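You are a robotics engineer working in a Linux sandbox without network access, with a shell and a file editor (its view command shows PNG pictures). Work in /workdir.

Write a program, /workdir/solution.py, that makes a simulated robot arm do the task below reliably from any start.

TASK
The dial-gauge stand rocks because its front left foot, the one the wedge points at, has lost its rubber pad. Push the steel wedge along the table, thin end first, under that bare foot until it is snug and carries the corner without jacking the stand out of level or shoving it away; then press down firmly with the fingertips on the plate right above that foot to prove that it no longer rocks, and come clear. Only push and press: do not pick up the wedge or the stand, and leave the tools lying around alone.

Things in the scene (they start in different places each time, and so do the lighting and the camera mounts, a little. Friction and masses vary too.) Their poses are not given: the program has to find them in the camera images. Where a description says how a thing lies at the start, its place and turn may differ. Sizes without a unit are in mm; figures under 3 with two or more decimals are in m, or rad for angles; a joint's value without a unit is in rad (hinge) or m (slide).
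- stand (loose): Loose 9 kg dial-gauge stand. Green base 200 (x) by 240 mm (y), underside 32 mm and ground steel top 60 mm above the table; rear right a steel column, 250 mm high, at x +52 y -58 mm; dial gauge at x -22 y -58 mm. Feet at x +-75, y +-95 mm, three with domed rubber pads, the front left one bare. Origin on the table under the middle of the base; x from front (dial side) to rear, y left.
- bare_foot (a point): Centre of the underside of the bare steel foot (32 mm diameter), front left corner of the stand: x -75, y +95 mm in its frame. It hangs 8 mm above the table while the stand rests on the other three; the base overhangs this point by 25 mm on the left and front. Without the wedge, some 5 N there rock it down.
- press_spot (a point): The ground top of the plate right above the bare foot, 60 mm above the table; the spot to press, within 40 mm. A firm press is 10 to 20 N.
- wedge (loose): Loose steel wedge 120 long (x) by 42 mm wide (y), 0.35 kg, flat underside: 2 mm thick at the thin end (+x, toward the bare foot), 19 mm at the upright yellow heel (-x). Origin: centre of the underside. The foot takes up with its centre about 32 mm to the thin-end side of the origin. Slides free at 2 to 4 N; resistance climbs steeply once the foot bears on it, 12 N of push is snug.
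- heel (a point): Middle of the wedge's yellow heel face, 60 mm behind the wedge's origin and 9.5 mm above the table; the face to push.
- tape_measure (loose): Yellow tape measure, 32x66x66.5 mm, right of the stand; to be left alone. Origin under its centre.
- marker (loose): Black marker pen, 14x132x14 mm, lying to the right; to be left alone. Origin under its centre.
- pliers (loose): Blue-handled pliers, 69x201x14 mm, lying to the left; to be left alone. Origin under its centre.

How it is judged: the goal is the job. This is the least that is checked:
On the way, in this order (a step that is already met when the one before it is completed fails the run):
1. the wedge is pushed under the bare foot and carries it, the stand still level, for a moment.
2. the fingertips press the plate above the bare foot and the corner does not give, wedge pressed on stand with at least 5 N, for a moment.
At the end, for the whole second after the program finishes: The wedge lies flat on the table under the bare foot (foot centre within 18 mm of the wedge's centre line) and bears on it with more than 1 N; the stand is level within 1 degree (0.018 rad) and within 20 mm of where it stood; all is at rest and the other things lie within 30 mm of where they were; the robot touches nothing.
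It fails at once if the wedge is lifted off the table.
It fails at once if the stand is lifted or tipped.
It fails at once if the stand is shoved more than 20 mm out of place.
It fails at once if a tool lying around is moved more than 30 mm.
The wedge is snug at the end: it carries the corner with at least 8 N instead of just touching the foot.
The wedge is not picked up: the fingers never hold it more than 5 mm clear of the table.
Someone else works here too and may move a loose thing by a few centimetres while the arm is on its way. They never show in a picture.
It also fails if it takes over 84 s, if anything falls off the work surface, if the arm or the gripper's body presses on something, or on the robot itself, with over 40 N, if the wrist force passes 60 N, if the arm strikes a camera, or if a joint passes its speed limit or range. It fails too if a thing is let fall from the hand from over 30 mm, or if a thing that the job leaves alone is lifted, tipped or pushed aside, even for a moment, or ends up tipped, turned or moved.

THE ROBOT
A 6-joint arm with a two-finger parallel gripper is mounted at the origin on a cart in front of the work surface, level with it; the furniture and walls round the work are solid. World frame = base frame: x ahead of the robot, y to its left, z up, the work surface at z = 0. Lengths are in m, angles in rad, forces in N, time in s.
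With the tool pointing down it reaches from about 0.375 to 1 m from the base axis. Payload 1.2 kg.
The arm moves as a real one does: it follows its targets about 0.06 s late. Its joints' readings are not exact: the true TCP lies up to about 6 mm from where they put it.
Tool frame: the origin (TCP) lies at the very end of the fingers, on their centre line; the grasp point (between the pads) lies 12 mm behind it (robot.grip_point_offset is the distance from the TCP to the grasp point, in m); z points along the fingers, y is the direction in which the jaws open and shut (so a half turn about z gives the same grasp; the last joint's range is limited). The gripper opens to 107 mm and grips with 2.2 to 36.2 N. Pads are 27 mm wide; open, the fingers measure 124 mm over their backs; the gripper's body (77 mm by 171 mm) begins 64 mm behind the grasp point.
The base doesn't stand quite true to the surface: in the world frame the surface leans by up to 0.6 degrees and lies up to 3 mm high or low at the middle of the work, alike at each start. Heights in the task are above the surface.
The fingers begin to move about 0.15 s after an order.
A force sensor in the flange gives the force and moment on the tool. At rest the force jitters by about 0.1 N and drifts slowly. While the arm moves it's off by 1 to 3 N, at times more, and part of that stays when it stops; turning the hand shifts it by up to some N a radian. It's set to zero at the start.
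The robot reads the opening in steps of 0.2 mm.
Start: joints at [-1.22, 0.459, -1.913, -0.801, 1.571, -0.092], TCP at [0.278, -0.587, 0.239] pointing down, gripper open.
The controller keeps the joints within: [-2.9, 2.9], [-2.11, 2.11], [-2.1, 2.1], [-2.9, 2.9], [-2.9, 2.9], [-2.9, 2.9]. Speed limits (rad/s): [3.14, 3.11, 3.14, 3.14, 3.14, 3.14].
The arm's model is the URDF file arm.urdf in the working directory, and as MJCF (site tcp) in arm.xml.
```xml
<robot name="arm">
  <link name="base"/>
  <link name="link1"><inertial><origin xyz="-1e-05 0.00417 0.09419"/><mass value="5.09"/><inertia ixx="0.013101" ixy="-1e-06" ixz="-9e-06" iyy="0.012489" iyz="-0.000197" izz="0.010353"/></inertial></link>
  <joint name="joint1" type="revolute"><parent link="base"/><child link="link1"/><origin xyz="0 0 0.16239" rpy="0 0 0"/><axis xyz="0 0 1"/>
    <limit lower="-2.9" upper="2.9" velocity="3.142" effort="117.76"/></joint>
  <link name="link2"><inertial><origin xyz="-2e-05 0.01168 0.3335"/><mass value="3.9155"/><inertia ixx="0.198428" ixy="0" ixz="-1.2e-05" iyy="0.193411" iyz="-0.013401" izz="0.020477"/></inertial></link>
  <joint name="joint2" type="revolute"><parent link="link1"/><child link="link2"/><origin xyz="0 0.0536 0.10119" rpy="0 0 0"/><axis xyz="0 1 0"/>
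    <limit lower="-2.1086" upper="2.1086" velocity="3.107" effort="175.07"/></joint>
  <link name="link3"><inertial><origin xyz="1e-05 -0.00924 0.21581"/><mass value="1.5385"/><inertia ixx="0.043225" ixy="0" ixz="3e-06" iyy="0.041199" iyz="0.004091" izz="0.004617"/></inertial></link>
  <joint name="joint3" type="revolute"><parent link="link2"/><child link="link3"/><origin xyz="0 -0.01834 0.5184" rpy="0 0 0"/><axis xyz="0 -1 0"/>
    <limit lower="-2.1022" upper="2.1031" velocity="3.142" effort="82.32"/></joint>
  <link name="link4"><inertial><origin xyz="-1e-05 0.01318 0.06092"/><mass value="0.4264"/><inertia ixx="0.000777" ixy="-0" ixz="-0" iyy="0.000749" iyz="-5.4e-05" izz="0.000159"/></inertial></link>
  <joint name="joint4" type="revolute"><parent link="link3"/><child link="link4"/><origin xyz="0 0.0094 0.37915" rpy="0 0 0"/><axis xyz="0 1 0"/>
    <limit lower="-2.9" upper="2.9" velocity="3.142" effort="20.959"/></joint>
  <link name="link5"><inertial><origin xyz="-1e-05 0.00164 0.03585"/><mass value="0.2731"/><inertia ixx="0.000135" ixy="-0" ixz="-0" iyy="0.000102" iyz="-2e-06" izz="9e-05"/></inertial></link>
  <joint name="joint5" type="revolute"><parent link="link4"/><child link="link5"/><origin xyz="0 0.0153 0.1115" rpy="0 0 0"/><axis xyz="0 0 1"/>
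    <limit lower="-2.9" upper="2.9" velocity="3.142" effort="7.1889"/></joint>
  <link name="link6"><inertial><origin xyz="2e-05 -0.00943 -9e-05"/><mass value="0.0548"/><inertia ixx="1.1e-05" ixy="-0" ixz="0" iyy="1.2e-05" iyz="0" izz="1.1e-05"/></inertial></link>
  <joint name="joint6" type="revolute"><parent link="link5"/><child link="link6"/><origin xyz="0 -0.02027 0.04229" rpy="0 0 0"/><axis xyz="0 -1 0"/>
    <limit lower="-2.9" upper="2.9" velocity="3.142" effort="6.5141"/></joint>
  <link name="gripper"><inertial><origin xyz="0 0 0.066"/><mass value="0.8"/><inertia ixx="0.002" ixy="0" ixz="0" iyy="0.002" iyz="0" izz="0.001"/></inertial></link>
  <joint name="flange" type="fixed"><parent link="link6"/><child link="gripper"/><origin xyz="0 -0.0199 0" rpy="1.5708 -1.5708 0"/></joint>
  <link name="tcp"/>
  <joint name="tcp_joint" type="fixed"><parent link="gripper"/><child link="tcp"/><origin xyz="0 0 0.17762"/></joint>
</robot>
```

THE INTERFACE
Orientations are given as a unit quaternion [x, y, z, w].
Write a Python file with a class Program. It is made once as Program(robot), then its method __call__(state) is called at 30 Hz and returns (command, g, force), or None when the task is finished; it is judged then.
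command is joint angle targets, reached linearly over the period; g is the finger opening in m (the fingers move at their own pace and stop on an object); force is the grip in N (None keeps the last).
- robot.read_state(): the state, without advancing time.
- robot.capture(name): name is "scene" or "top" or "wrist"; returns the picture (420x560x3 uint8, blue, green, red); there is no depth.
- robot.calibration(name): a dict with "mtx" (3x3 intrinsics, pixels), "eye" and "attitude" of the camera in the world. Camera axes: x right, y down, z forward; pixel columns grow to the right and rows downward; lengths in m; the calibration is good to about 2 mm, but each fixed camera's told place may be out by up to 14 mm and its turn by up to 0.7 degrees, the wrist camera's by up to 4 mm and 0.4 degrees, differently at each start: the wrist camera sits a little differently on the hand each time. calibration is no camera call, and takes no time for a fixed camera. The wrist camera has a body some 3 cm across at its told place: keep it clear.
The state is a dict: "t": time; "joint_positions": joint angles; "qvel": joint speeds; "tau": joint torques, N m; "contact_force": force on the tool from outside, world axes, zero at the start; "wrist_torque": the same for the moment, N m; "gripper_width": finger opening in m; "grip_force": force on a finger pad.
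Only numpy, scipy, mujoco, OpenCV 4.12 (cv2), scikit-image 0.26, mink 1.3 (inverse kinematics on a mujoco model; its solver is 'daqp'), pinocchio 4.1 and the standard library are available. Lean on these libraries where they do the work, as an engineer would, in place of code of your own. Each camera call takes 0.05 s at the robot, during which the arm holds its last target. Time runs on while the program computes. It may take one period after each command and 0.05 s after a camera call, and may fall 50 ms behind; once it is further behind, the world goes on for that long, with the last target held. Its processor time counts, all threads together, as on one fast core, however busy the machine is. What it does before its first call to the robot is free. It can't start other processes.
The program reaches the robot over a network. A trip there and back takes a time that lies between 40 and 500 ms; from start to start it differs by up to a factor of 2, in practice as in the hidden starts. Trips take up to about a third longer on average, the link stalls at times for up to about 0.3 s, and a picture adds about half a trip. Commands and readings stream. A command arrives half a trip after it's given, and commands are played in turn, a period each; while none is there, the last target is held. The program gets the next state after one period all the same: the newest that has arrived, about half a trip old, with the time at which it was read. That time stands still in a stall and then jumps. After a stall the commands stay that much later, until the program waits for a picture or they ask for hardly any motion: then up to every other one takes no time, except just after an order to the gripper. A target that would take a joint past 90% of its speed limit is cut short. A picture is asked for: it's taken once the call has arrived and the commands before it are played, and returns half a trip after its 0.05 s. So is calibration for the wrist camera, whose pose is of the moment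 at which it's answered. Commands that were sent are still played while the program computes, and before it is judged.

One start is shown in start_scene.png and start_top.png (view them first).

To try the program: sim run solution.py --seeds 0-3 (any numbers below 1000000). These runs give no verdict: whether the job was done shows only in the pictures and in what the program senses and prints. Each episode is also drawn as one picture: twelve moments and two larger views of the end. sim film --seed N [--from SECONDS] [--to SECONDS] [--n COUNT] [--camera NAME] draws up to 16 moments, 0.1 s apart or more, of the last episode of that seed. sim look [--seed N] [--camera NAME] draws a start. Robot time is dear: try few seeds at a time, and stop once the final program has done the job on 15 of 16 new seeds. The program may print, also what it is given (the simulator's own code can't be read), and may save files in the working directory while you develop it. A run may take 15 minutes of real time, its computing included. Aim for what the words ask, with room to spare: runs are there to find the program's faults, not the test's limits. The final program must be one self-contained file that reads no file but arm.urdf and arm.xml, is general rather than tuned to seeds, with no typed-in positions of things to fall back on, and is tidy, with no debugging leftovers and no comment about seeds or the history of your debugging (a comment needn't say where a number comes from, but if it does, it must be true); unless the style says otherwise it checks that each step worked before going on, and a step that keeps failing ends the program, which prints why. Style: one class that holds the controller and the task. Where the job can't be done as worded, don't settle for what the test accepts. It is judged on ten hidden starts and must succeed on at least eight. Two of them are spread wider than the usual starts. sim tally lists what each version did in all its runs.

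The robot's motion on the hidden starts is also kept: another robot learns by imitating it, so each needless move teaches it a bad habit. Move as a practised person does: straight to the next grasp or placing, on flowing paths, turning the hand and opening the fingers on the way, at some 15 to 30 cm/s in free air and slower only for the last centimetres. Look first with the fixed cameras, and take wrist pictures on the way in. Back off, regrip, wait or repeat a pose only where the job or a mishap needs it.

View /workdir/start_scene.png

View /workdir/start_top.png

```bash
cd /workdir; ls -la; cat arm.xml; sim --help; sim run --help; sim look --help; sim film --help; nproc
```

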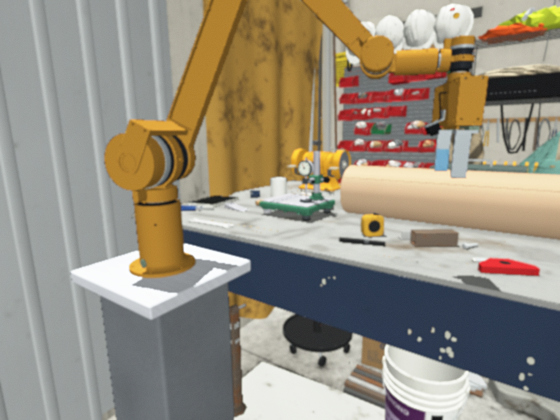

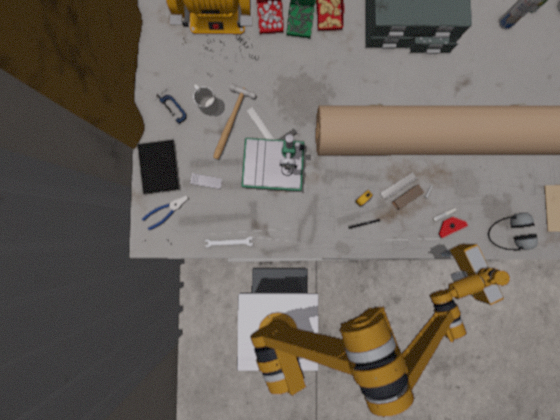

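```text
total 708
drwxr-xr-x  3 agent agent   4096 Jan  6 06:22 .
drwxr-xr-x 23 root  root    4096 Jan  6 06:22 ..
-rw-r--r--  1 agent agent   3038 Jan  1  1970 arm.urdf
-rw-r--r--  1 agent agent   2074 Jan  1  1970 arm.xml
drwxr-xr-x  2 agent agent   4096 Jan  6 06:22 pics
-rw-r--r--  1 agent agent 326323 Jan  1  1970 start_scene.png
-rw-r--r--  1 agent agent 375620 Jan  1  1970 start_top.png
<mujoco model="arm">
  <compiler angle="radian" eulerseq="XYZ"/>
  <worldbody>
    <body name="link1" pos="0 0 0.16239" euler="0 0 0">
      <joint name="joint1" axis="0 0 1" range="-2.9 2.9" armature="2.62"/>
      <inertial pos="-1e-05 0.00417 0.09419" mass="5.09" fullinertia="0.013101 0.012489 0.010353 -1e-06 -9e-06 -0.000197"/>
      <body name="link2" pos="0 0.0536 0.10119" euler="0 0 0">
        <joint name="joint2" axis="0 1 0" range="-2.1086 2.1086" armature="6.61"/>
        <inertial pos="-2e-05 0.01168 0.3335" mass="3.9155" fullinertia="0.198428 0.193411 0.020477 0 -1.2e-05 -0.013401"/>
        <body name="link3" pos="0 -0.01834 0.5184" euler="0 0 0">
          <joint name="joint3" axis="0 -1 0" range="-2.1022 2.1031" armature="0.94"/>
          <inertial pos="1e-05 -0.00924 0.21581" mass="1.5385" fullinertia="0.043225 0.041199 0.004617 0 3e-06 0.004091"/>
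          <body name="link4" pos="0 0.0094 0.37915" euler="0 0 0">
            <joint name="joint4" axis="0 1 0" range="-2.9 2.9" armature="0.122"/>
            <inertial pos="-1e-05 0.01318 0.06092" mass="0.4264" fullinertia="0.000777 0.000749 0.000159 -0 -0 -5.4e-05"/>
            <body name="link5" pos="0 0.0153 0.1115" euler="0 0 0">
              <joint name="joint5" axis="0 0 1" range="-2.9 2.9" armature="0.0224"/>
              <inertial pos="-1e-05 0.00164 0.03585" mass="0.2731" fullinertia="0.000135 0.000102 9e-05 -0 -0 -2e-06"/>
              <body name="link6" pos="0 -0.02027 0.04229" euler="0 0 0">
                <joint name="joint6" axis="0 -1 0" range="-2.9 2.9" armature="0.013"/>
                <inertial pos="2e-05 -0.00943 -9e-05" mass="0.0548" fullinertia="1.1e-05 1.2e-05 1.1e-05 -0 0 0"/>
                <body name="gripper" pos="0 -0.0199 0" euler="1.5708 -1.5708 0">
                  <inertial pos="0 0 0.066" mass="0.8" diaginertia="0.002 0.002 0.001"/>
                  <site name="tcp" pos="0 0 0.17762"/>
                </body>
              </body>
            </body>
          </body>
        </body>
      </body>
    </body>
  </worldbody>
</mujoco>usage: sim [-h] {run,look,film,tally} ...

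positional arguments:
  {run,look,film,tally}

options:
  -h, --help            show this help message and exit
usage: sim run [-h] [--seeds SEEDS] [--film] program

positional arguments:
  program

options:
  -h, --help     show this help message and exit
  --seeds SEEDS
  --film
usage: sim look [-h] [--seed SEED] [--camera CAMERA]

options:
  -h, --help       show this help message and exit
  --seed SEED
  --camera CAMERA
usage: sim film [-h] [--seed SEED] [--from START] [--to STOP] [--n N]
                [--camera CAMERA]

options:
  -h, --help       show this help message and exit
  --seed SEED
  --from START
  --to STOP
  --n N
  --camera CAMERA
4
```

```bash
cd /workdir; for s in 0 1 2 3 4 5; do sim look --seed $s --camera top; done; sim look --seed 0; sim look --seed 0 --camera wrist; ls pics; sim tally
```

```text
picture: /workdir/pics/look_1.png
picture: /workdir/pics/look_2.png
picture: /workdir/pics/look_3.png
picture: /workdir/pics/look_4.png
picture: /workdir/pics/look_5.png
picture: /workdir/pics/look_6.png
picture: /workdir/pics/look_7.png
picture: /workdir/pics/look_8.png
look_1.png
look_2.png
look_3.png
look_4.png
look_5.png
look_6.png
look_7.png
look_8.png
no runs yet
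```

```bash
cd /workdir; python -c "
import cv2,numpy as np
ims=[cv2.imread(f'pics/look_{i}.png') for i in range(1,9)]
print([i.shape for i in ims])
cv2.imwrite('m.png',np.vstack([np.hstack(ims[0:3]),np.hstack(ims[3:6])]))
cv2.imwrite('m2.png',np.hstack(ims[6:8]))
a=cv2.imread('start_top.png')[100:260,130:350]
cv2.imwrite('z.png',cv2.resize(a,None,fx=5,fy=5,interpolation=cv2.INTER_CUBIC))
"
```

View /workdir/m.png

View /workdir/m2.png

View /workdir/z.png

```text
[(420, 560, 3), (420, 560, 3), (420, 560, 3), (420, 560, 3), (420, 560, 3), (420, 560, 3), (420, 560, 3), (420, 560, 3)]
```

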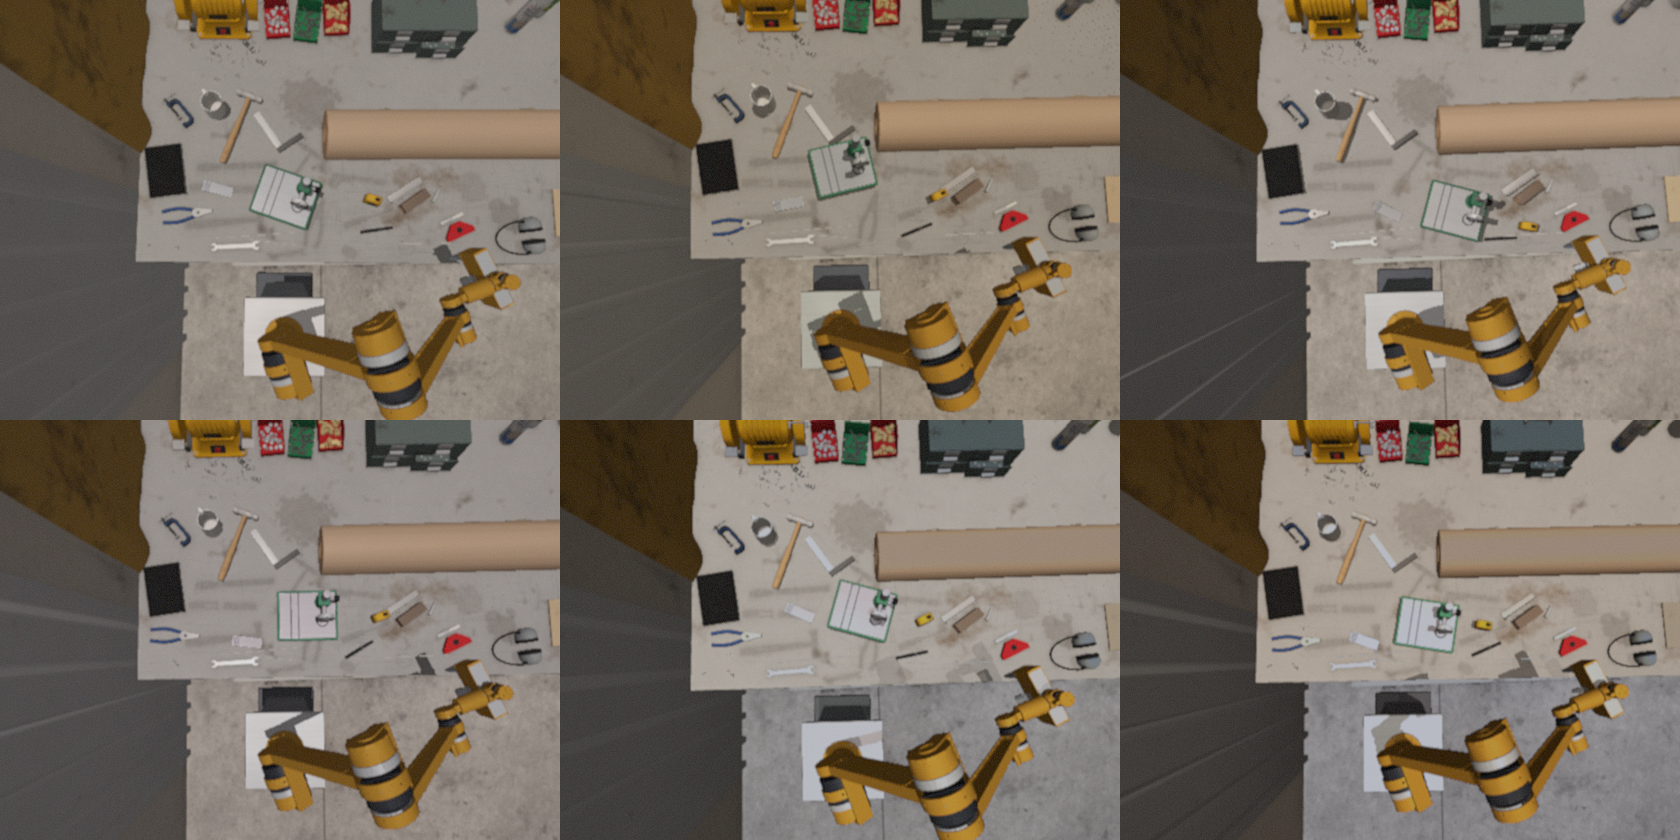

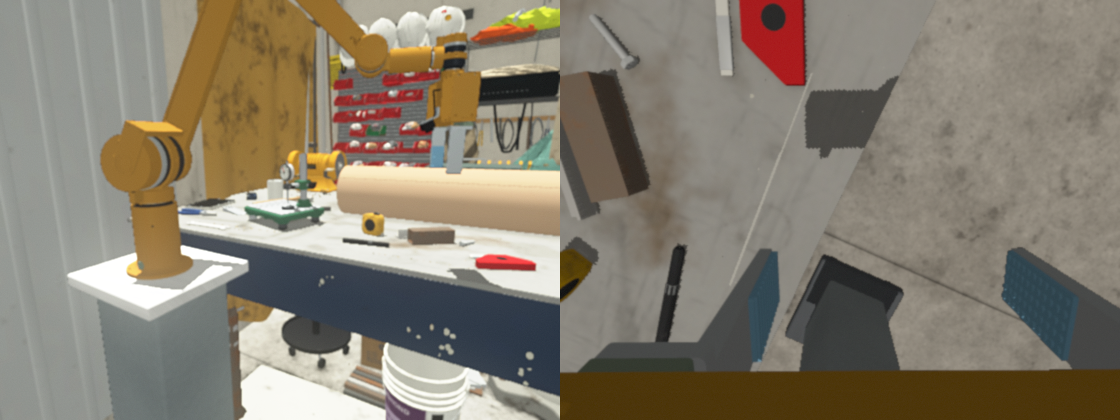

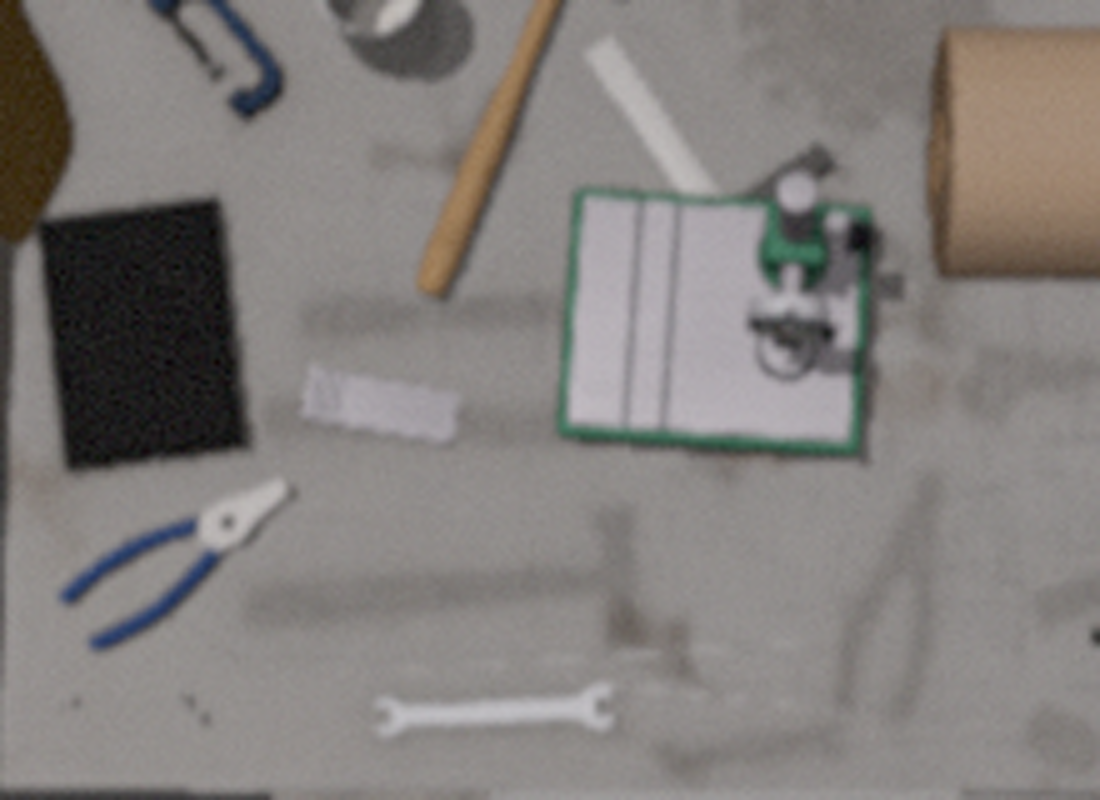

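```bash
cd /workdir; mkdir -p dev; cat > dev/probe.py <<'E'
import numpy as np, pickle, time
class Program:
    def __init__(s, robot):
        s.r=robot
    def __call__(s, st):
        np.set_printoptions(precision=4,suppress=True)
        print(st)
        d={'state':st}
        for n in ('top','scene','wrist'):
            t=s.r.read_state()['t']
            im=s.r.capture(n); t1=s.r.read_state()['t']; c=s.r.calibration(n); t2=s.r.read_state()['t']
            print(n,c,t,t1,t2); d[n]=(im,c)
        print([a for a in dir(s.r) if a[0]!='_'])
        pickle.dump(d,open('/workdir/dev/probe_%d.pkl'%(time.time()*1000),'wb'))
        return None
E
sim run dev/probe.py --seeds 0-1; ls dev pics
```

```text
seed 0: ran (2.13 s)
  peaks (forces smoothed over 0.04 s; joint_speed as a share of its limit): {'wrist_N': 0.02, 'joint_speed': 0.0}
  printed:
    {'t': 0.0, 'joint_positions': array([-1.2204,  0.4591, -1.9133, -0.8   ,  1.5708, -0.0924]), 'qvel': array([ 0.0009, -0.0006, -0.0019, -0.0021, -0.0019,  0.0003]), 'tau': array([  0.1383, -20.8382,   8.1559,  -1.9883,  -0.0061,   0.0174]), 'contact_force': array([0., 0., 0.]), 'wrist_torque': array([-0.    , -0.0007,  0.0004]), 'grip_force': 0.0, 'gripper_width': 0.106764}
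    top {'mtx': array([[339.1589,   0.    , 284.5177],
           [  0.    , 339.1589, 209.8968],
           [  0.    ,   0.    ,   1.    ]]), 'eye': array([0.4043, 0.0082, 1.3786]), 'attitude': array([-0.7056,  0.7076, -0.0283,  0.0249])} 0.0 0.1667 0.1667
    scene {'mtx': array([[347.5405,   0.    , 276.8008],
           [  0.    , 347.5405, 208.8355],
           [  0.    ,   0.    ,   1.    ]]), 'eye': array([-0.5055, -0.7183,  0.3191]), 'attitude': array([ 0.6808, -0.3731,  0.282 , -0.5637])} 0.1667 0.4 0.4
    wrist {'mtx': array([[353.4879,   0.    , 275.6358],
           [  0.    , 353.4879, 212.5834],
           [  0.    ,   0.    ,   1.    ]]), 'eye': array([ 0.3295, -0.6389,  0.3954]), 'attitude': array([-0.2183,  0.9678,  0.1225, -0.0274])} 0.4 0.625 0.7833
    ['MotionError', 'calibration', 'capture', 'grip_point_offset', 'read_state']
seed 1: ran (2.32 s)
  peaks (forces smoothed over 0.04 s; joint_speed as a share of its limit): {'wrist_N': 0.02, 'joint_speed': 0.0}
  printed:
    {'t': 0.0, 'joint_positions': array([-1.2204,  0.4591, -1.9133, -0.8   ,  1.5708, -0.0924]), 'qvel': array([-0.0004,  0.0003, -0.0016, -0.0014,  0.0018,  0.002 ]), 'tau': array([  0.1478, -20.8952,   8.1774,  -1.9818,   0.0419,   0.0405]), 'contact_force': array([0., 0., 0.]), 'wrist_torque': array([0.008 , 0.0054, 0.003 ]), 'grip_force': 0.0, 'gripper_width': 0.106764}
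    top {'mtx': array([[339.1589,   0.    , 284.5177],
           [  0.    , 339.1589, 209.8968],
           [  0.    ,   0.    ,   1.    ]]), 'eye': array([0.3941, 0.0005, 1.3678]), 'attitude': array([-0.7002,  0.7135, -0.0197,  0.0166])} 0.0 0.2167 0.2167
    scene {'mtx': array([[347.5405,   0.    , 276.8008],
           [  0.    , 347.5405, 208.8355],
           [  0.    ,   0.    ,   1.    ]]), 'eye': array([-0.4859, -0.6976,  0.314 ]), 'attitude': array([ 0.6872, -0.3613,  0.2904, -0.5593])} 0.2167 0.475 0.475
    wrist {'mtx': array([[353.4879,   0.    , 275.6358],
           [  0.    , 353.4879, 212.5834],
           [  0.    ,   0.    ,   1.    ]]), 'eye': array([ 0.3295, -0.6389,  0.3954]), 'attitude': array([-0.2183,  0.9678,  0.1225, -0.0274])} 0.475 0.75 0.9333
    ['MotionError', 'calibration', 'capture', 'grip_point_offset', 'read_state']
2 run
dev:
probe.py
probe_1799216623687.pkl
probe_1799216623996.pkl

pics:
look_1.png
look_2.png
look_3.png
look_4.png
look_5.png
look_6.png
look_7.png
look_8.png
```

```bash
cd /workdir; cat > dev/a.py <<'E'
import pickle,glob,numpy as np,mujoco,cv2
from scipy.spatial.transform import Rotation as R
np.set_printoptions(precision=4,suppress=True)
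m=mujoco.MjModel.from_xml_path('arm.xml');d=mujoco.MjData(m)
for f in sorted(glob.glob('dev/probe_*.pkl')):
    D=pickle.load(open(f,'rb'))
    d.qpos[:]=D['state']['joint_positions'];mujoco.mj_kinematics(m,d)
    p=d.site_xpos[0];Rt=d.site_xmat[0].reshape(3,3)
    print(p,Rt)
    c=D['wrist'][1];Rc=R.from_quat(c['attitude']).as_matrix()
    print(Rt.T@(c['eye']-p),Rt.T@Rc)
    im,c=D['top'];Rc=R.from_quat(c['attitude']).as_matrix()
    for uv in [(217,188),(286,196),(185,214),(235,246),(140,262),(325,135),(165,170)]:
        r=Rc@np.linalg.solve(c['mtx'],[*uv,1]);print(uv,c['eye']-r*c['eye'][2]/r[2])
    print(d.xpos)
E
python dev/a.py
```

```text
[ 0.2784 -0.587   0.2379] [[ 0.4285 -0.9036 -0.0005]
 [-0.9036 -0.4285  0.0015]
 [-0.0016 -0.0001 -1.    ]]
[ 0.0685 -0.024  -0.1577] [[ 0.0008 -0.9688 -0.2477]
 [ 1.      0.0008 -0.    ]
 [ 0.0002 -0.2477  0.9688]]
(217, 188) [0.5987 0.2775 0.    ]
(286, 196) [ 0.5651 -0.0048  0.    ]
(185, 214) [0.4924 0.4062 0.    ]
(235, 246) [0.3623 0.202  0.    ]
(140, 262) [0.2995 0.5832 0.    ]
(325, 135) [ 0.8192 -0.1674  0.    ]
(165, 170) [0.6737 0.4916 0.    ]
[[ 0.      0.      0.    ]
 [ 0.      0.      0.1624]
 [ 0.0503  0.0184  0.2636]
 [ 0.112  -0.2037  0.7283]
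 [ 0.2113 -0.4481  0.4559]
 [ 0.264  -0.5476  0.4557]
 [ 0.2785 -0.5873  0.4354]
 [ 0.2785 -0.5873  0.4155]]
[ 0.2784 -0.587   0.2379] [[ 0.4285 -0.9036 -0.0005]
 [-0.9036 -0.4285  0.0015]
 [-0.0016 -0.0002 -1.    ]]
[ 0.0685 -0.024  -0.1577] [[ 0.0008 -0.9688 -0.2477]
 [ 1.      0.0009 -0.    ]
 [ 0.0002 -0.2477  0.9688]]
(217, 188) [0.5582 0.2653 0.    ]
(286, 196) [ 0.5205 -0.0134  0.    ]
(185, 214) [0.4553 0.3951 0.    ]
(235, 246) [0.323  0.1952 0.    ]
(140, 262) [0.2665 0.5756 0.    ]
(325, 135) [ 0.7676 -0.1775  0.    ]
(165, 170) [0.6355 0.4754 0.    ]
[[ 0.      0.      0.    ]
 [ 0.      0.      0.1624]
 [ 0.0503  0.0184  0.2636]
 [ 0.112  -0.2037  0.7283]
 [ 0.2113 -0.4481  0.4559]
 [ 0.264  -0.5476  0.4557]
 [ 0.2785 -0.5873  0.4354]
 [ 0.2785 -0.5873  0.4155]]
```

```bash
cd /workdir; mkdir -p dev/top; for s in $(seq 0 39); do p=$(sim look --seed $s --camera top | awk '{print $2}'); mv $p dev/top/$s.png; done; python -c "
import cv2,numpy as np
ims=[cv2.resize(cv2.imread(f'dev/top/{i}.png')[90:270,130:400],None,fx=1.4,fy=1.4,interpolation=cv2.INTER_CUBIC) for i in range(30)]
cv2.imwrite('m.png',np.vstack([np.hstack(ims[i:i+5]) for i in range(0,30,5)]))
a=cv2.imread('start_scene.png')[0:240,230:520]
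b=cv2.imread('start_top.png')[220:420,330:540]
cv2.imwrite('z.png',np.hstack([cv2.resize(a,(967,800),interpolation=cv2.INTER_CUBIC),cv2.resize(b,(840,800),interpolation=cv2.INTER_CUBIC)]))
"
```

View /workdir/m.png

View /workdir/z.png

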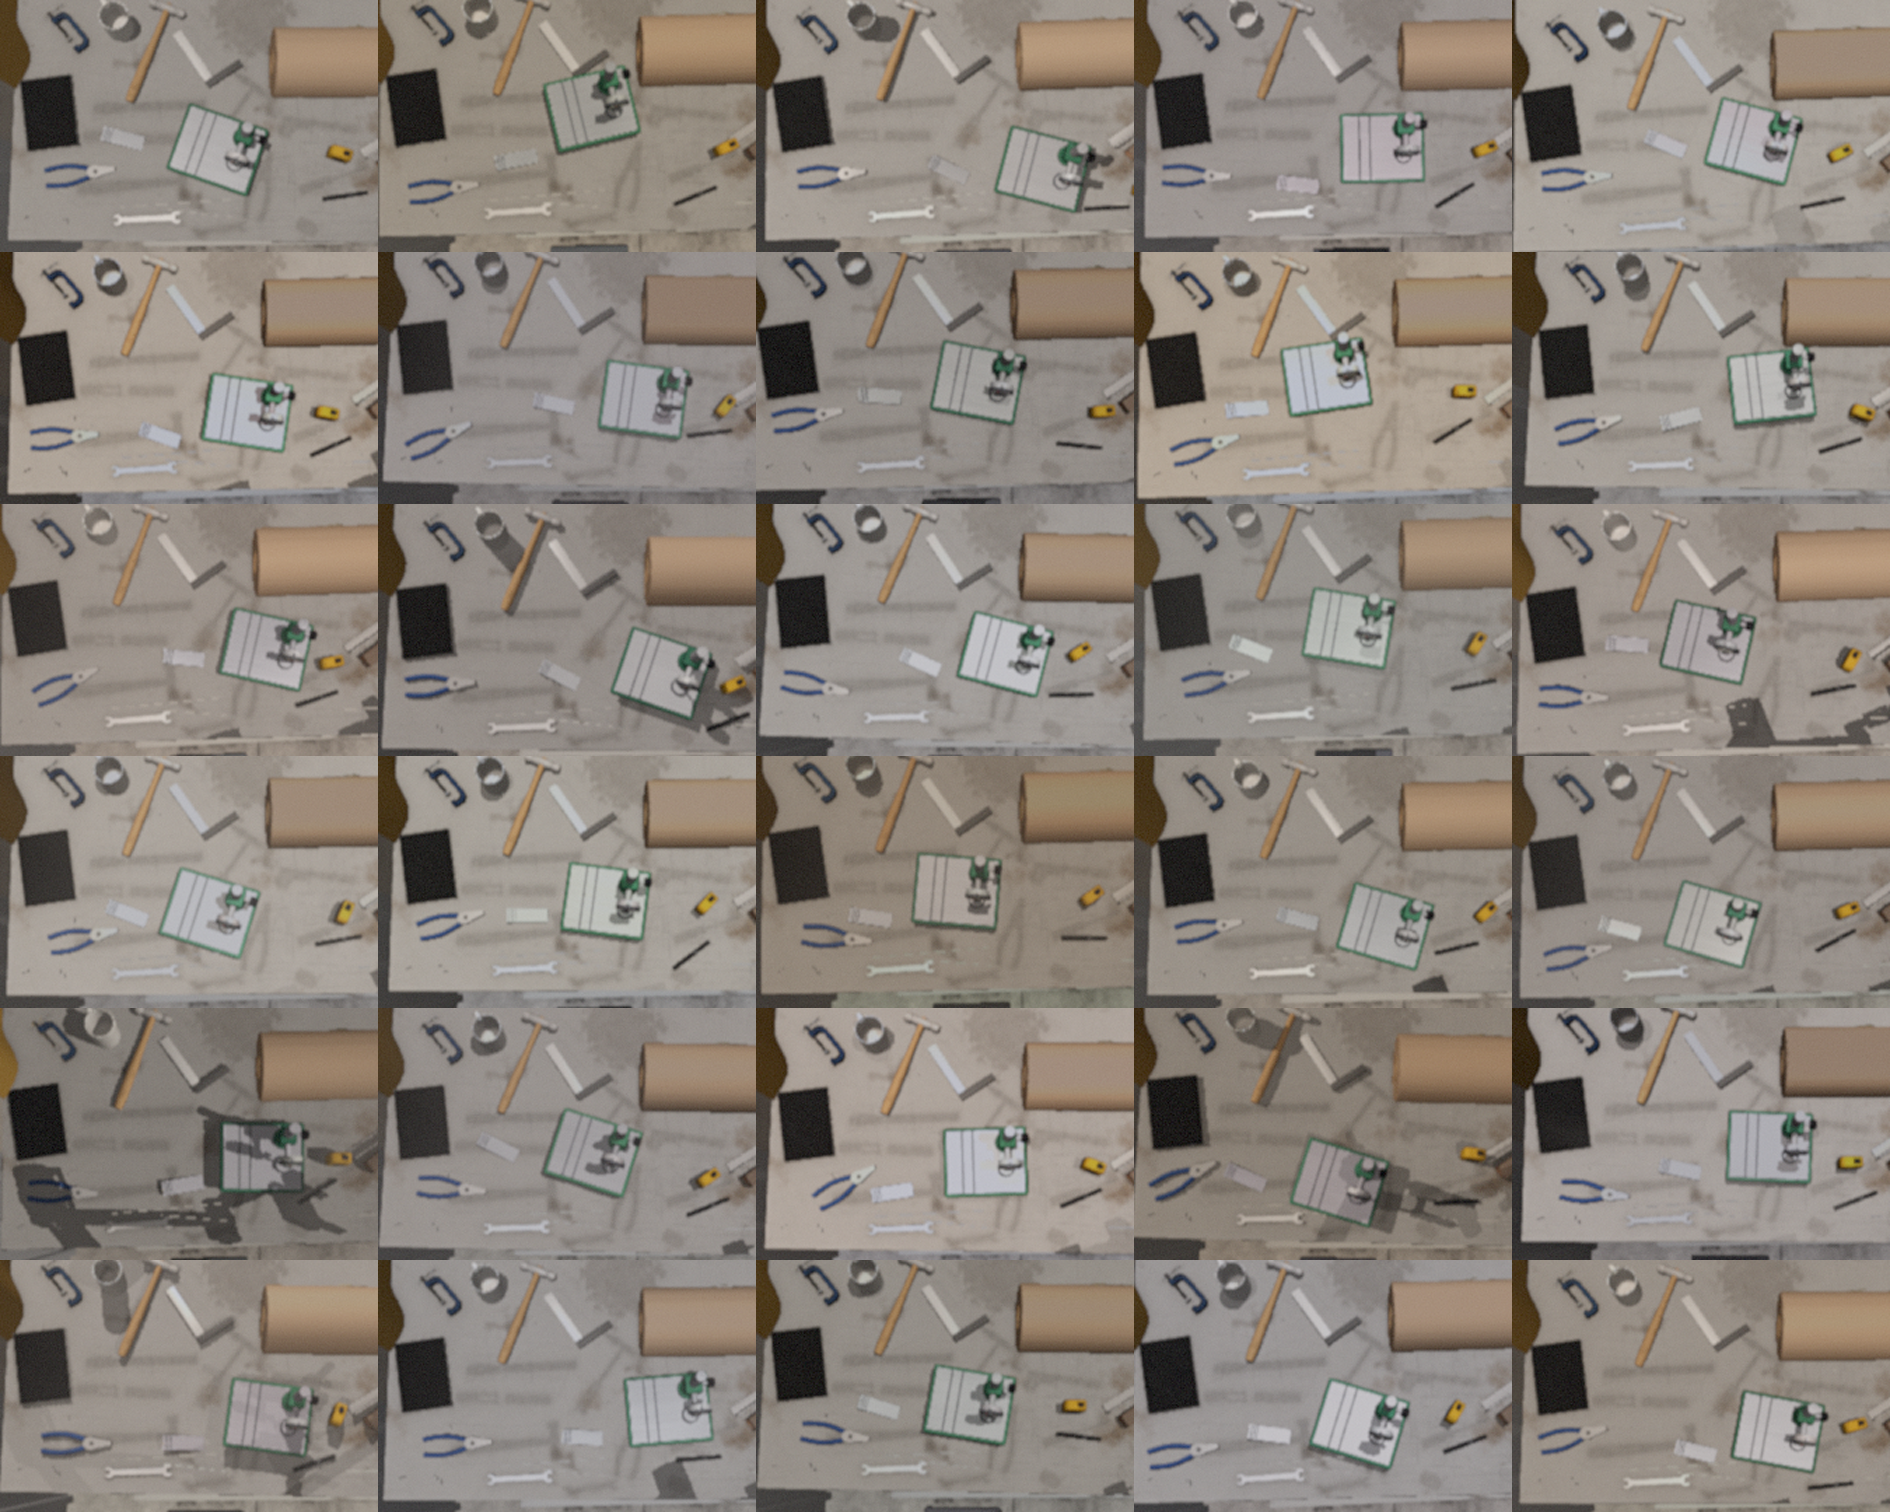

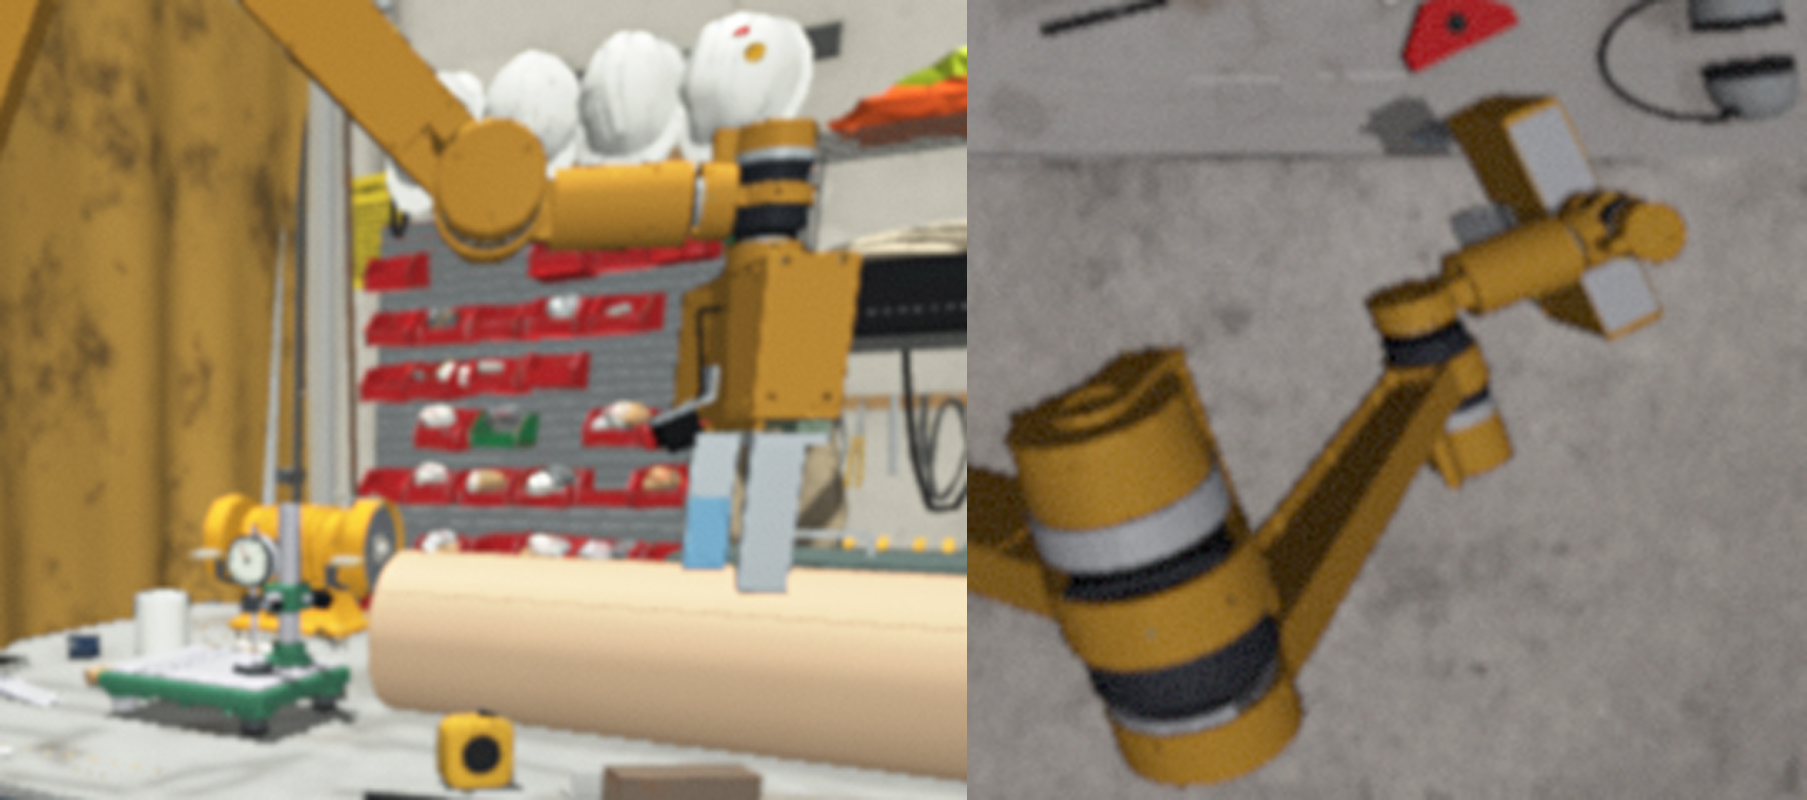

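```bash
cd /workdir; cat > dev/topdet.py <<'E'
import pickle,glob,numpy as np,cv2,time
from scipy.spatial.transform import Rotation as R
D=pickle.load(open(sorted(glob.glob('dev/probe_*.pkl'))[0],'rb'));c=D['top'][1]
Rc=R.from_quat(c['attitude']).as_matrix();K=c['mtx'];eye=c['eye']
def rect(im,o,yaw,half,res,z):
    cs,sn=np.cos(yaw),np.sin(yaw)
    n=(2*np.array(half)/res).astype(int)+1
    ex=np.array([cs,sn,0]);ey=np.array([-sn,cs,0])
    p0=np.array([*o,z])-ex*half[0]-ey*half[1]
    H=K@Rc.T@np.c_[ex*res,ey*res,p0-eye]
    return cv2.warpPerspective(im,H,tuple(n),flags=cv2.INTER_LINEAR|cv2.WARP_INVERSE_MAP)
out=[]
for s in range(40):
    im=cv2.imread(f'dev/top/{s}.png').astype(np.float32)
    r=rect(im,(0.55,0),0,(0.33,0.5),0.003,0.055)
    g=(r[...,1]-np.maximum(r[...,0],r[...,2])*0.0-(r[...,0]*0.3+r[...,2]*0.7))/(r.sum(2)/3+20)
    m=(g>0.12).astype(np.uint8)
    n,l,st,_=cv2.connectedComponentsWithStats(cv2.dilate(m,np.ones((5,5))))
    k=1+np.argmax(st[1:,4]);pts=np.argwhere((l==k)&(m>0))[:,::-1].astype(np.float32)
    (cx,cy),(w,h),a=cv2.minAreaRect(pts)
    if a>45:a-=90;w,h=h,w
    o=np.array([0.22+cx*.003,-0.5+cy*.003]);yaw=np.radians(a)
    Rz=np.array([[np.cos(yaw),-np.sin(yaw)],[np.sin(yaw),np.cos(yaw)]])
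    f=o+Rz@[-.075,.095]
    print(s,o.round(3),round(a),round(w*3),round(h*3),'foot r %.3f az %.0f'%(np.hypot(*f),np.degrees(np.arctan2(f[1],f[0]))))
    out.append(rect(im,f+Rz@[0,.15],yaw-np.pi/2,(0.2,0.12),0.0015,0.01))
cv2.imwrite('m.png',np.vstack([np.hstack(out[i:i+5]) for i in range(0,40,5)]))
E
python dev/topdet.py
```

View /workdir/m.png

```text
0 [ 0.557 -0.001] -19 198 239 foot r 0.530 az 12
1 [0.675 0.011] 13 205 241 foot r 0.586 az 8
2 [ 0.502 -0.195] -15 193 236 foot r 0.462 az -10
3 [ 0.562 -0.086] 0 192 234 foot r 0.487 az 1
4 [ 0.579 -0.067] -16 197 237 foot r 0.535 az 5
5 [ 0.526 -0.083] -9 194 234 foot r 0.468 az 3
6 [ 0.563 -0.135] -8 195 233 foot r 0.503 az -3
7 [ 0.611 -0.013] -11 199 239 foot r 0.564 az 10
8 [0.626 0.07 ] 8 193 235 foot r 0.560 az 16
9 [ 0.6   -0.118] 6 197 234 foot r 0.516 az -3
10 [ 0.569 -0.137] -13 193 233 foot r 0.518 az -3
11 [ 0.5   -0.185] -19 197 239 foot r 0.466 az -9
12 [ 0.555 -0.089] -15 195 234 foot r 0.508 az 3
13 [0.629 0.007] -10 199 238 foot r 0.582 az 11
14 [0.589 0.061] -13 193 237 foot r 0.562 az 18
15 [0.537 0.021] -17 197 238 foot r 0.512 az 15
16 [ 0.569 -0.029] -8 197 234 foot r 0.513 az 8
17 [0.564 0.05 ] -5 131 236 foot r 0.521 az 17
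18 [ 0.499 -0.094] -17 193 234 foot r 0.454 az 2
19 [0.505 0.047] -17 192 231 foot r 0.487 az 19
20 [ 0.557 -0.105] 0 201 195 foot r 0.483 az -1
21 [0.571 0.006] -18 195 235 foot r 0.542 az 13
22 [ 0.541 -0.033] 0 186 231 foot r 0.470 az 8
23 [0.489 0.034] -18 195 236 foot r 0.470 az 18
24 [ 0.586 -0.113] -3 195 238 foot r 0.516 az -2
25 [ 0.535 -0.143] -8 194 233 foot r 0.476 az -5
26 [ 0.556 -0.205] 4 193 236 foot r 0.489 az -14
27 [0.57  0.011] -10 196 234 foot r 0.526 az 13
28 [ 0.518 -0.023] -17 199 238 foot r 0.482 az 11
29 [ 0.493 -0.136] -11 191 235 foot r 0.438 az -4
30 [ 0.526 -0.136] -1 193 237 foot r 0.455 az -5
31 [ 0.559 -0.223] -4 197 236 foot r 0.506 az -14
32 [ 0.493 -0.162] -8 195 236 foot r 0.437 az -7
33 [ 0.541 -0.152] -11 197 237 foot r 0.487 az -5
34 [ 0.561 -0.012] 4 191 236 foot r 0.487 az 9
35 [ 0.59  -0.009] 12 193 236 foot r 0.502 az 8
36 [ 0.511 -0.128] -6 195 236 foot r 0.447 az -3
37 [0.655 0.04 ] 3 197 237 foot r 0.590 az 13
38 [ 0.537 -0.168] 2 197 239 foot r 0.465 az -9
39 [ 0.526 -0.114] -8 197 236 foot r 0.466 az -1
[ WARN:0@1.637] global loadsave.cpp:1063 imwrite_ Unsupported depth image for selected encoder is fallbacked to CV_8U.
```

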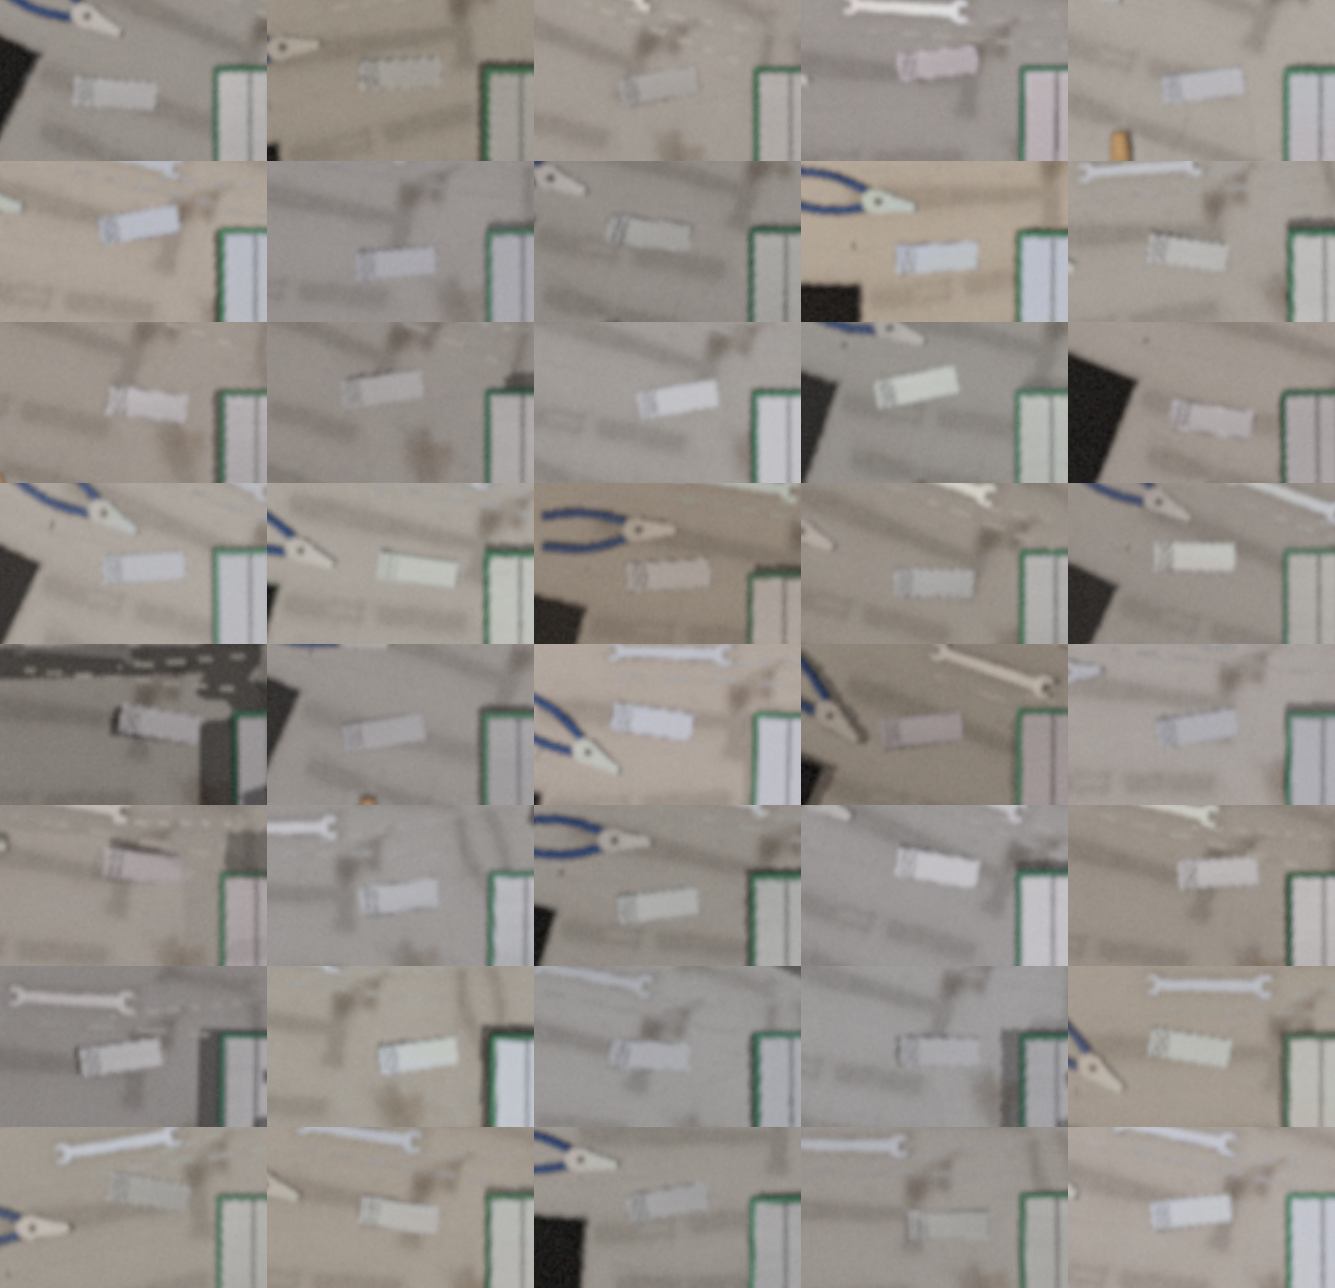

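```bash
cd /workdir; cat > dev/kin.py <<'E'
import numpy as np,mujoco,mink,time
from scipy.spatial.transform import Rotation as R
np.set_printoptions(precision=3,suppress=True,linewidth=160)
m=mujoco.MjModel.from_xml_path('arm.xml');cfg=mink.Configuration(m)
task=mink.FrameTask('tcp','site',1.0,0.3,lm_damping=1e-3)
lim=[mink.ConfigurationLimit(m)]
def hand(p,yaw,a):
    u=np.array([p[0],p[1],0]);u/=np.linalg.norm(u)
    return R.from_rotvec(a*np.cross(u,[0,0,1]))*R.from_euler('xz',[np.pi,yaw])
def ik(p,rot,q,n=40):
    cfg.update(q);task.set_target(mink.SE3.from_rotation_and_translation(mink.SO3.from_matrix(rot.as_matrix()),np.array(p)))
    for _ in range(n):
        cfg.integrate_inplace(mink.solve_ik(cfg,[task],1.0,'daqp',1e-6,limits=lim),1.0)
    return cfg.q.copy(),np.linalg.norm(task.compute_error(cfg))
def fk(q):
    cfg.update(q);return cfg.data.site_xpos[0].copy(),cfg.data.site_xmat[0].reshape(3,3).copy()
q0=np.array([-1.22,.459,-1.913,-.801,1.571,-.092])
qi=np.array([0.3,.8,-1.5,2.3,-1.571,1.0])
if __name__=='__main__':
    for r in (.42,.5,.58,.62,.7):
        p=[r,0,.008];print(r,'out',ik(p,hand(p,-1.57,0),np.r_[0,q0[1:]]))
    for z in (.008,.06,.15,.25):
      for r in (.42,.5,.6,.7,.78):
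        p=[r,0,z];print(z,r,[ (round(a,2),round(ik(p,hand(p,-1.57,a),qi)[0][3],2)) for a in (0,.1,.2,.3,.4,.5)])
    p=[.45,.2,.25];t=time.time();q1,e=ik(p,hand(p,-1.7,.25),qi);print(q1,e,(time.time()-t)/40)
    for s in np.linspace(0,1,11):
        p,Rt=fk(q0+s*(q1-q0));print(p,Rt[:,2],Rt[:,1],cfg.data.xpos[4])
E
python dev/kin.py
```

```text
0.42 out (array([-0.101,  0.783, -2.102, -0.98 ,  1.544,  1.474]), np.float64(0.3557960996201542))
0.5 out (array([-0.098,  0.816, -2.102, -1.153,  1.554,  1.473]), np.float64(0.20817743891948673))
0.58 out (array([-0.097,  0.851, -2.102, -1.324,  1.565,  1.473]), np.float64(0.06378840753648221))
0.62 out (array([-0.097,  0.868, -2.094, -1.391,  1.571,  1.473]), np.float64(1.1796119636642288e-16))
0.7 out (array([-0.086,  0.913, -1.869, -1.211,  1.571,  1.484]), np.float64(3.2494477869482716e-16))
0.008 0.42 [(0, np.float64(1.99)), (0.1, np.float64(1.86)), (0.2, np.float64(1.73)), (0.3, np.float64(1.6)), (0.4, np.float64(1.46)), (0.5, np.float64(1.38))]
0.008 0.5 [(0, np.float64(2.16)), (0.1, np.float64(2.04)), (0.2, np.float64(1.9)), (0.3, np.float64(1.77)), (0.4, np.float64(1.63)), (0.5, np.float64(1.48))]
0.008 0.6 [(0, np.float64(2.4)), (0.1, np.float64(2.26)), (0.2, np.float64(2.12)), (0.3, np.float64(1.98)), (0.4, np.float64(1.84)), (0.5, np.float64(1.69))]
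0.008 0.7 [(0, np.float64(2.72)), (0.1, np.float64(2.55)), (0.2, np.float64(2.39)), (0.3, np.float64(2.23)), (0.4, np.float64(2.07)), (0.5, np.float64(1.91))]
0.008 0.78 [(0, np.float64(2.9)), (0.1, np.float64(2.9)), (0.2, np.float64(2.73)), (0.3, np.float64(2.5)), (0.4, np.float64(2.3)), (0.5, np.float64(2.12))]
0.06 0.42 [(0, np.float64(2.08)), (0.1, np.float64(1.96)), (0.2, np.float64(1.84)), (0.3, np.float64(1.71)), (0.4, np.float64(1.58)), (0.5, np.float64(1.48))]
0.06 0.5 [(0, np.float64(2.24)), (0.1, np.float64(2.12)), (0.2, np.float64(1.99)), (0.3, np.float64(1.86)), (0.4, np.float64(1.73)), (0.5, np.float64(1.59))]
0.06 0.6 [(0, np.float64(2.47)), (0.1, np.float64(2.34)), (0.2, np.float64(2.2)), (0.3, np.float64(2.06)), (0.4, np.float64(1.92)), (0.5, np.float64(1.78))]
0.06 0.7 [(0, np.float64(2.78)), (0.1, np.float64(2.61)), (0.2, np.float64(2.45)), (0.3, np.float64(2.3)), (0.4, np.float64(2.14)), (0.5, np.float64(1.99))]
0.06 0.78 [(0, np.float64(2.9)), (0.1, np.float64(2.9)), (0.2, np.float64(2.8)), (0.3, np.float64(2.57)), (0.4, np.float64(2.37)), (0.5, np.float64(2.19))]
0.15 0.42 [(0, np.float64(2.25)), (0.1, np.float64(2.14)), (0.2, np.float64(2.03)), (0.3, np.float64(1.92)), (0.4, np.float64(1.8)), (0.5, np.float64(1.68))]
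0.15 0.5 [(0, np.float64(2.4)), (0.1, np.float64(2.28)), (0.2, np.float64(2.16)), (0.3, np.float64(2.04)), (0.4, np.float64(1.92)), (0.5, np.float64(1.79))]
0.15 0.6 [(0, np.float64(2.61)), (0.1, np.float64(2.48)), (0.2, np.float64(2.35)), (0.3, np.float64(2.22)), (0.4, np.float64(2.08)), (0.5, np.float64(1.95))]
0.15 0.7 [(0, np.float64(2.9)), (0.1, np.float64(2.75)), (0.2, np.float64(2.59)), (0.3, np.float64(2.44)), (0.4, np.float64(2.29)), (0.5, np.float64(2.14))]
0.15 0.78 [(0, np.float64(2.9)), (0.1, np.float64(2.9)), (0.2, np.float64(2.9)), (0.3, np.float64(2.72)), (0.4, np.float64(2.52)), (0.5, np.float64(2.34))]
0.25 0.42 [(0, np.float64(2.47)), (0.1, np.float64(2.37)), (0.2, np.float64(2.27)), (0.3, np.float64(2.17)), (0.4, np.float64(2.06)), (0.5, np.float64(1.95))]
0.25 0.5 [(0, np.float64(2.59)), (0.1, np.float64(2.49)), (0.2, np.float64(2.38)), (0.3, np.float64(2.26)), (0.4, np.float64(2.15)), (0.5, np.float64(2.03))]
0.25 0.6 [(0, np.float64(2.79)), (0.1, np.float64(2.67)), (0.2, np.float64(2.54)), (0.3, np.float64(2.42)), (0.4, np.float64(2.29)), (0.5, np.float64(2.16))]
0.25 0.7 [(0, np.float64(2.9)), (0.1, np.float64(2.9)), (0.2, np.float64(2.79)), (0.3, np.float64(2.63)), (0.4, np.float64(2.48)), (0.5, np.float64(2.33))]
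0.25 0.78 [(0, np.float64(2.9)), (0.1, np.float64(2.9)), (0.2, np.float64(2.9)), (0.3, np.float64(2.9)), (0.4, np.float64(2.74)), (0.5, np.float64(2.54))]
[ 0.281  0.542 -1.613  2.31  -1.605 -1.156] 2.2887833992611187e-16 0.00041077733039855956
[ 0.279 -0.587  0.238] [ 0.  0. -1.] [-0.904 -0.428 -0.   ] [ 0.212 -0.448  0.456]
[ 0.277 -0.523  0.218] [-0.404  0.088 -0.911] [-0.684 -0.69   0.237] [ 0.281 -0.42   0.46 ]
[ 0.276 -0.476  0.233] [-0.739 -0.009 -0.674] [-0.271 -0.911  0.309] [ 0.346 -0.381  0.464]
[ 0.295 -0.45   0.269] [-0.885 -0.277 -0.375] [ 0.225 -0.958  0.177] [ 0.406 -0.331  0.468]
[ 0.349 -0.431  0.305] [-0.776 -0.62  -0.119] [ 0.631 -0.766 -0.12 ] [ 0.459 -0.272  0.472]
[ 0.431 -0.395  0.324] [-0.437 -0.899  0.002] [ 0.789 -0.385 -0.48 ] [ 0.502 -0.205  0.476]
[ 0.519 -0.325  0.317] [ 0.011 -0.998 -0.054] [ 0.631  0.049 -0.774] [ 0.536 -0.13   0.481]
[ 0.582 -0.214  0.289] [ 0.403 -0.875 -0.267] [ 0.218  0.375 -0.901] [ 0.558 -0.05   0.485]
[ 0.593 -0.075  0.255] [ 0.596 -0.577 -0.559] [-0.295  0.49  -0.82 ] [0.568 0.034 0.49 ]
[0.546 0.071 0.236] [ 0.524 -0.213 -0.825] [-0.731  0.386 -0.563] [0.564 0.119 0.494]
[0.45 0.2  0.25] [ 0.226  0.1   -0.969] [-0.967  0.14  -0.211] [0.548 0.205 0.499]
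```

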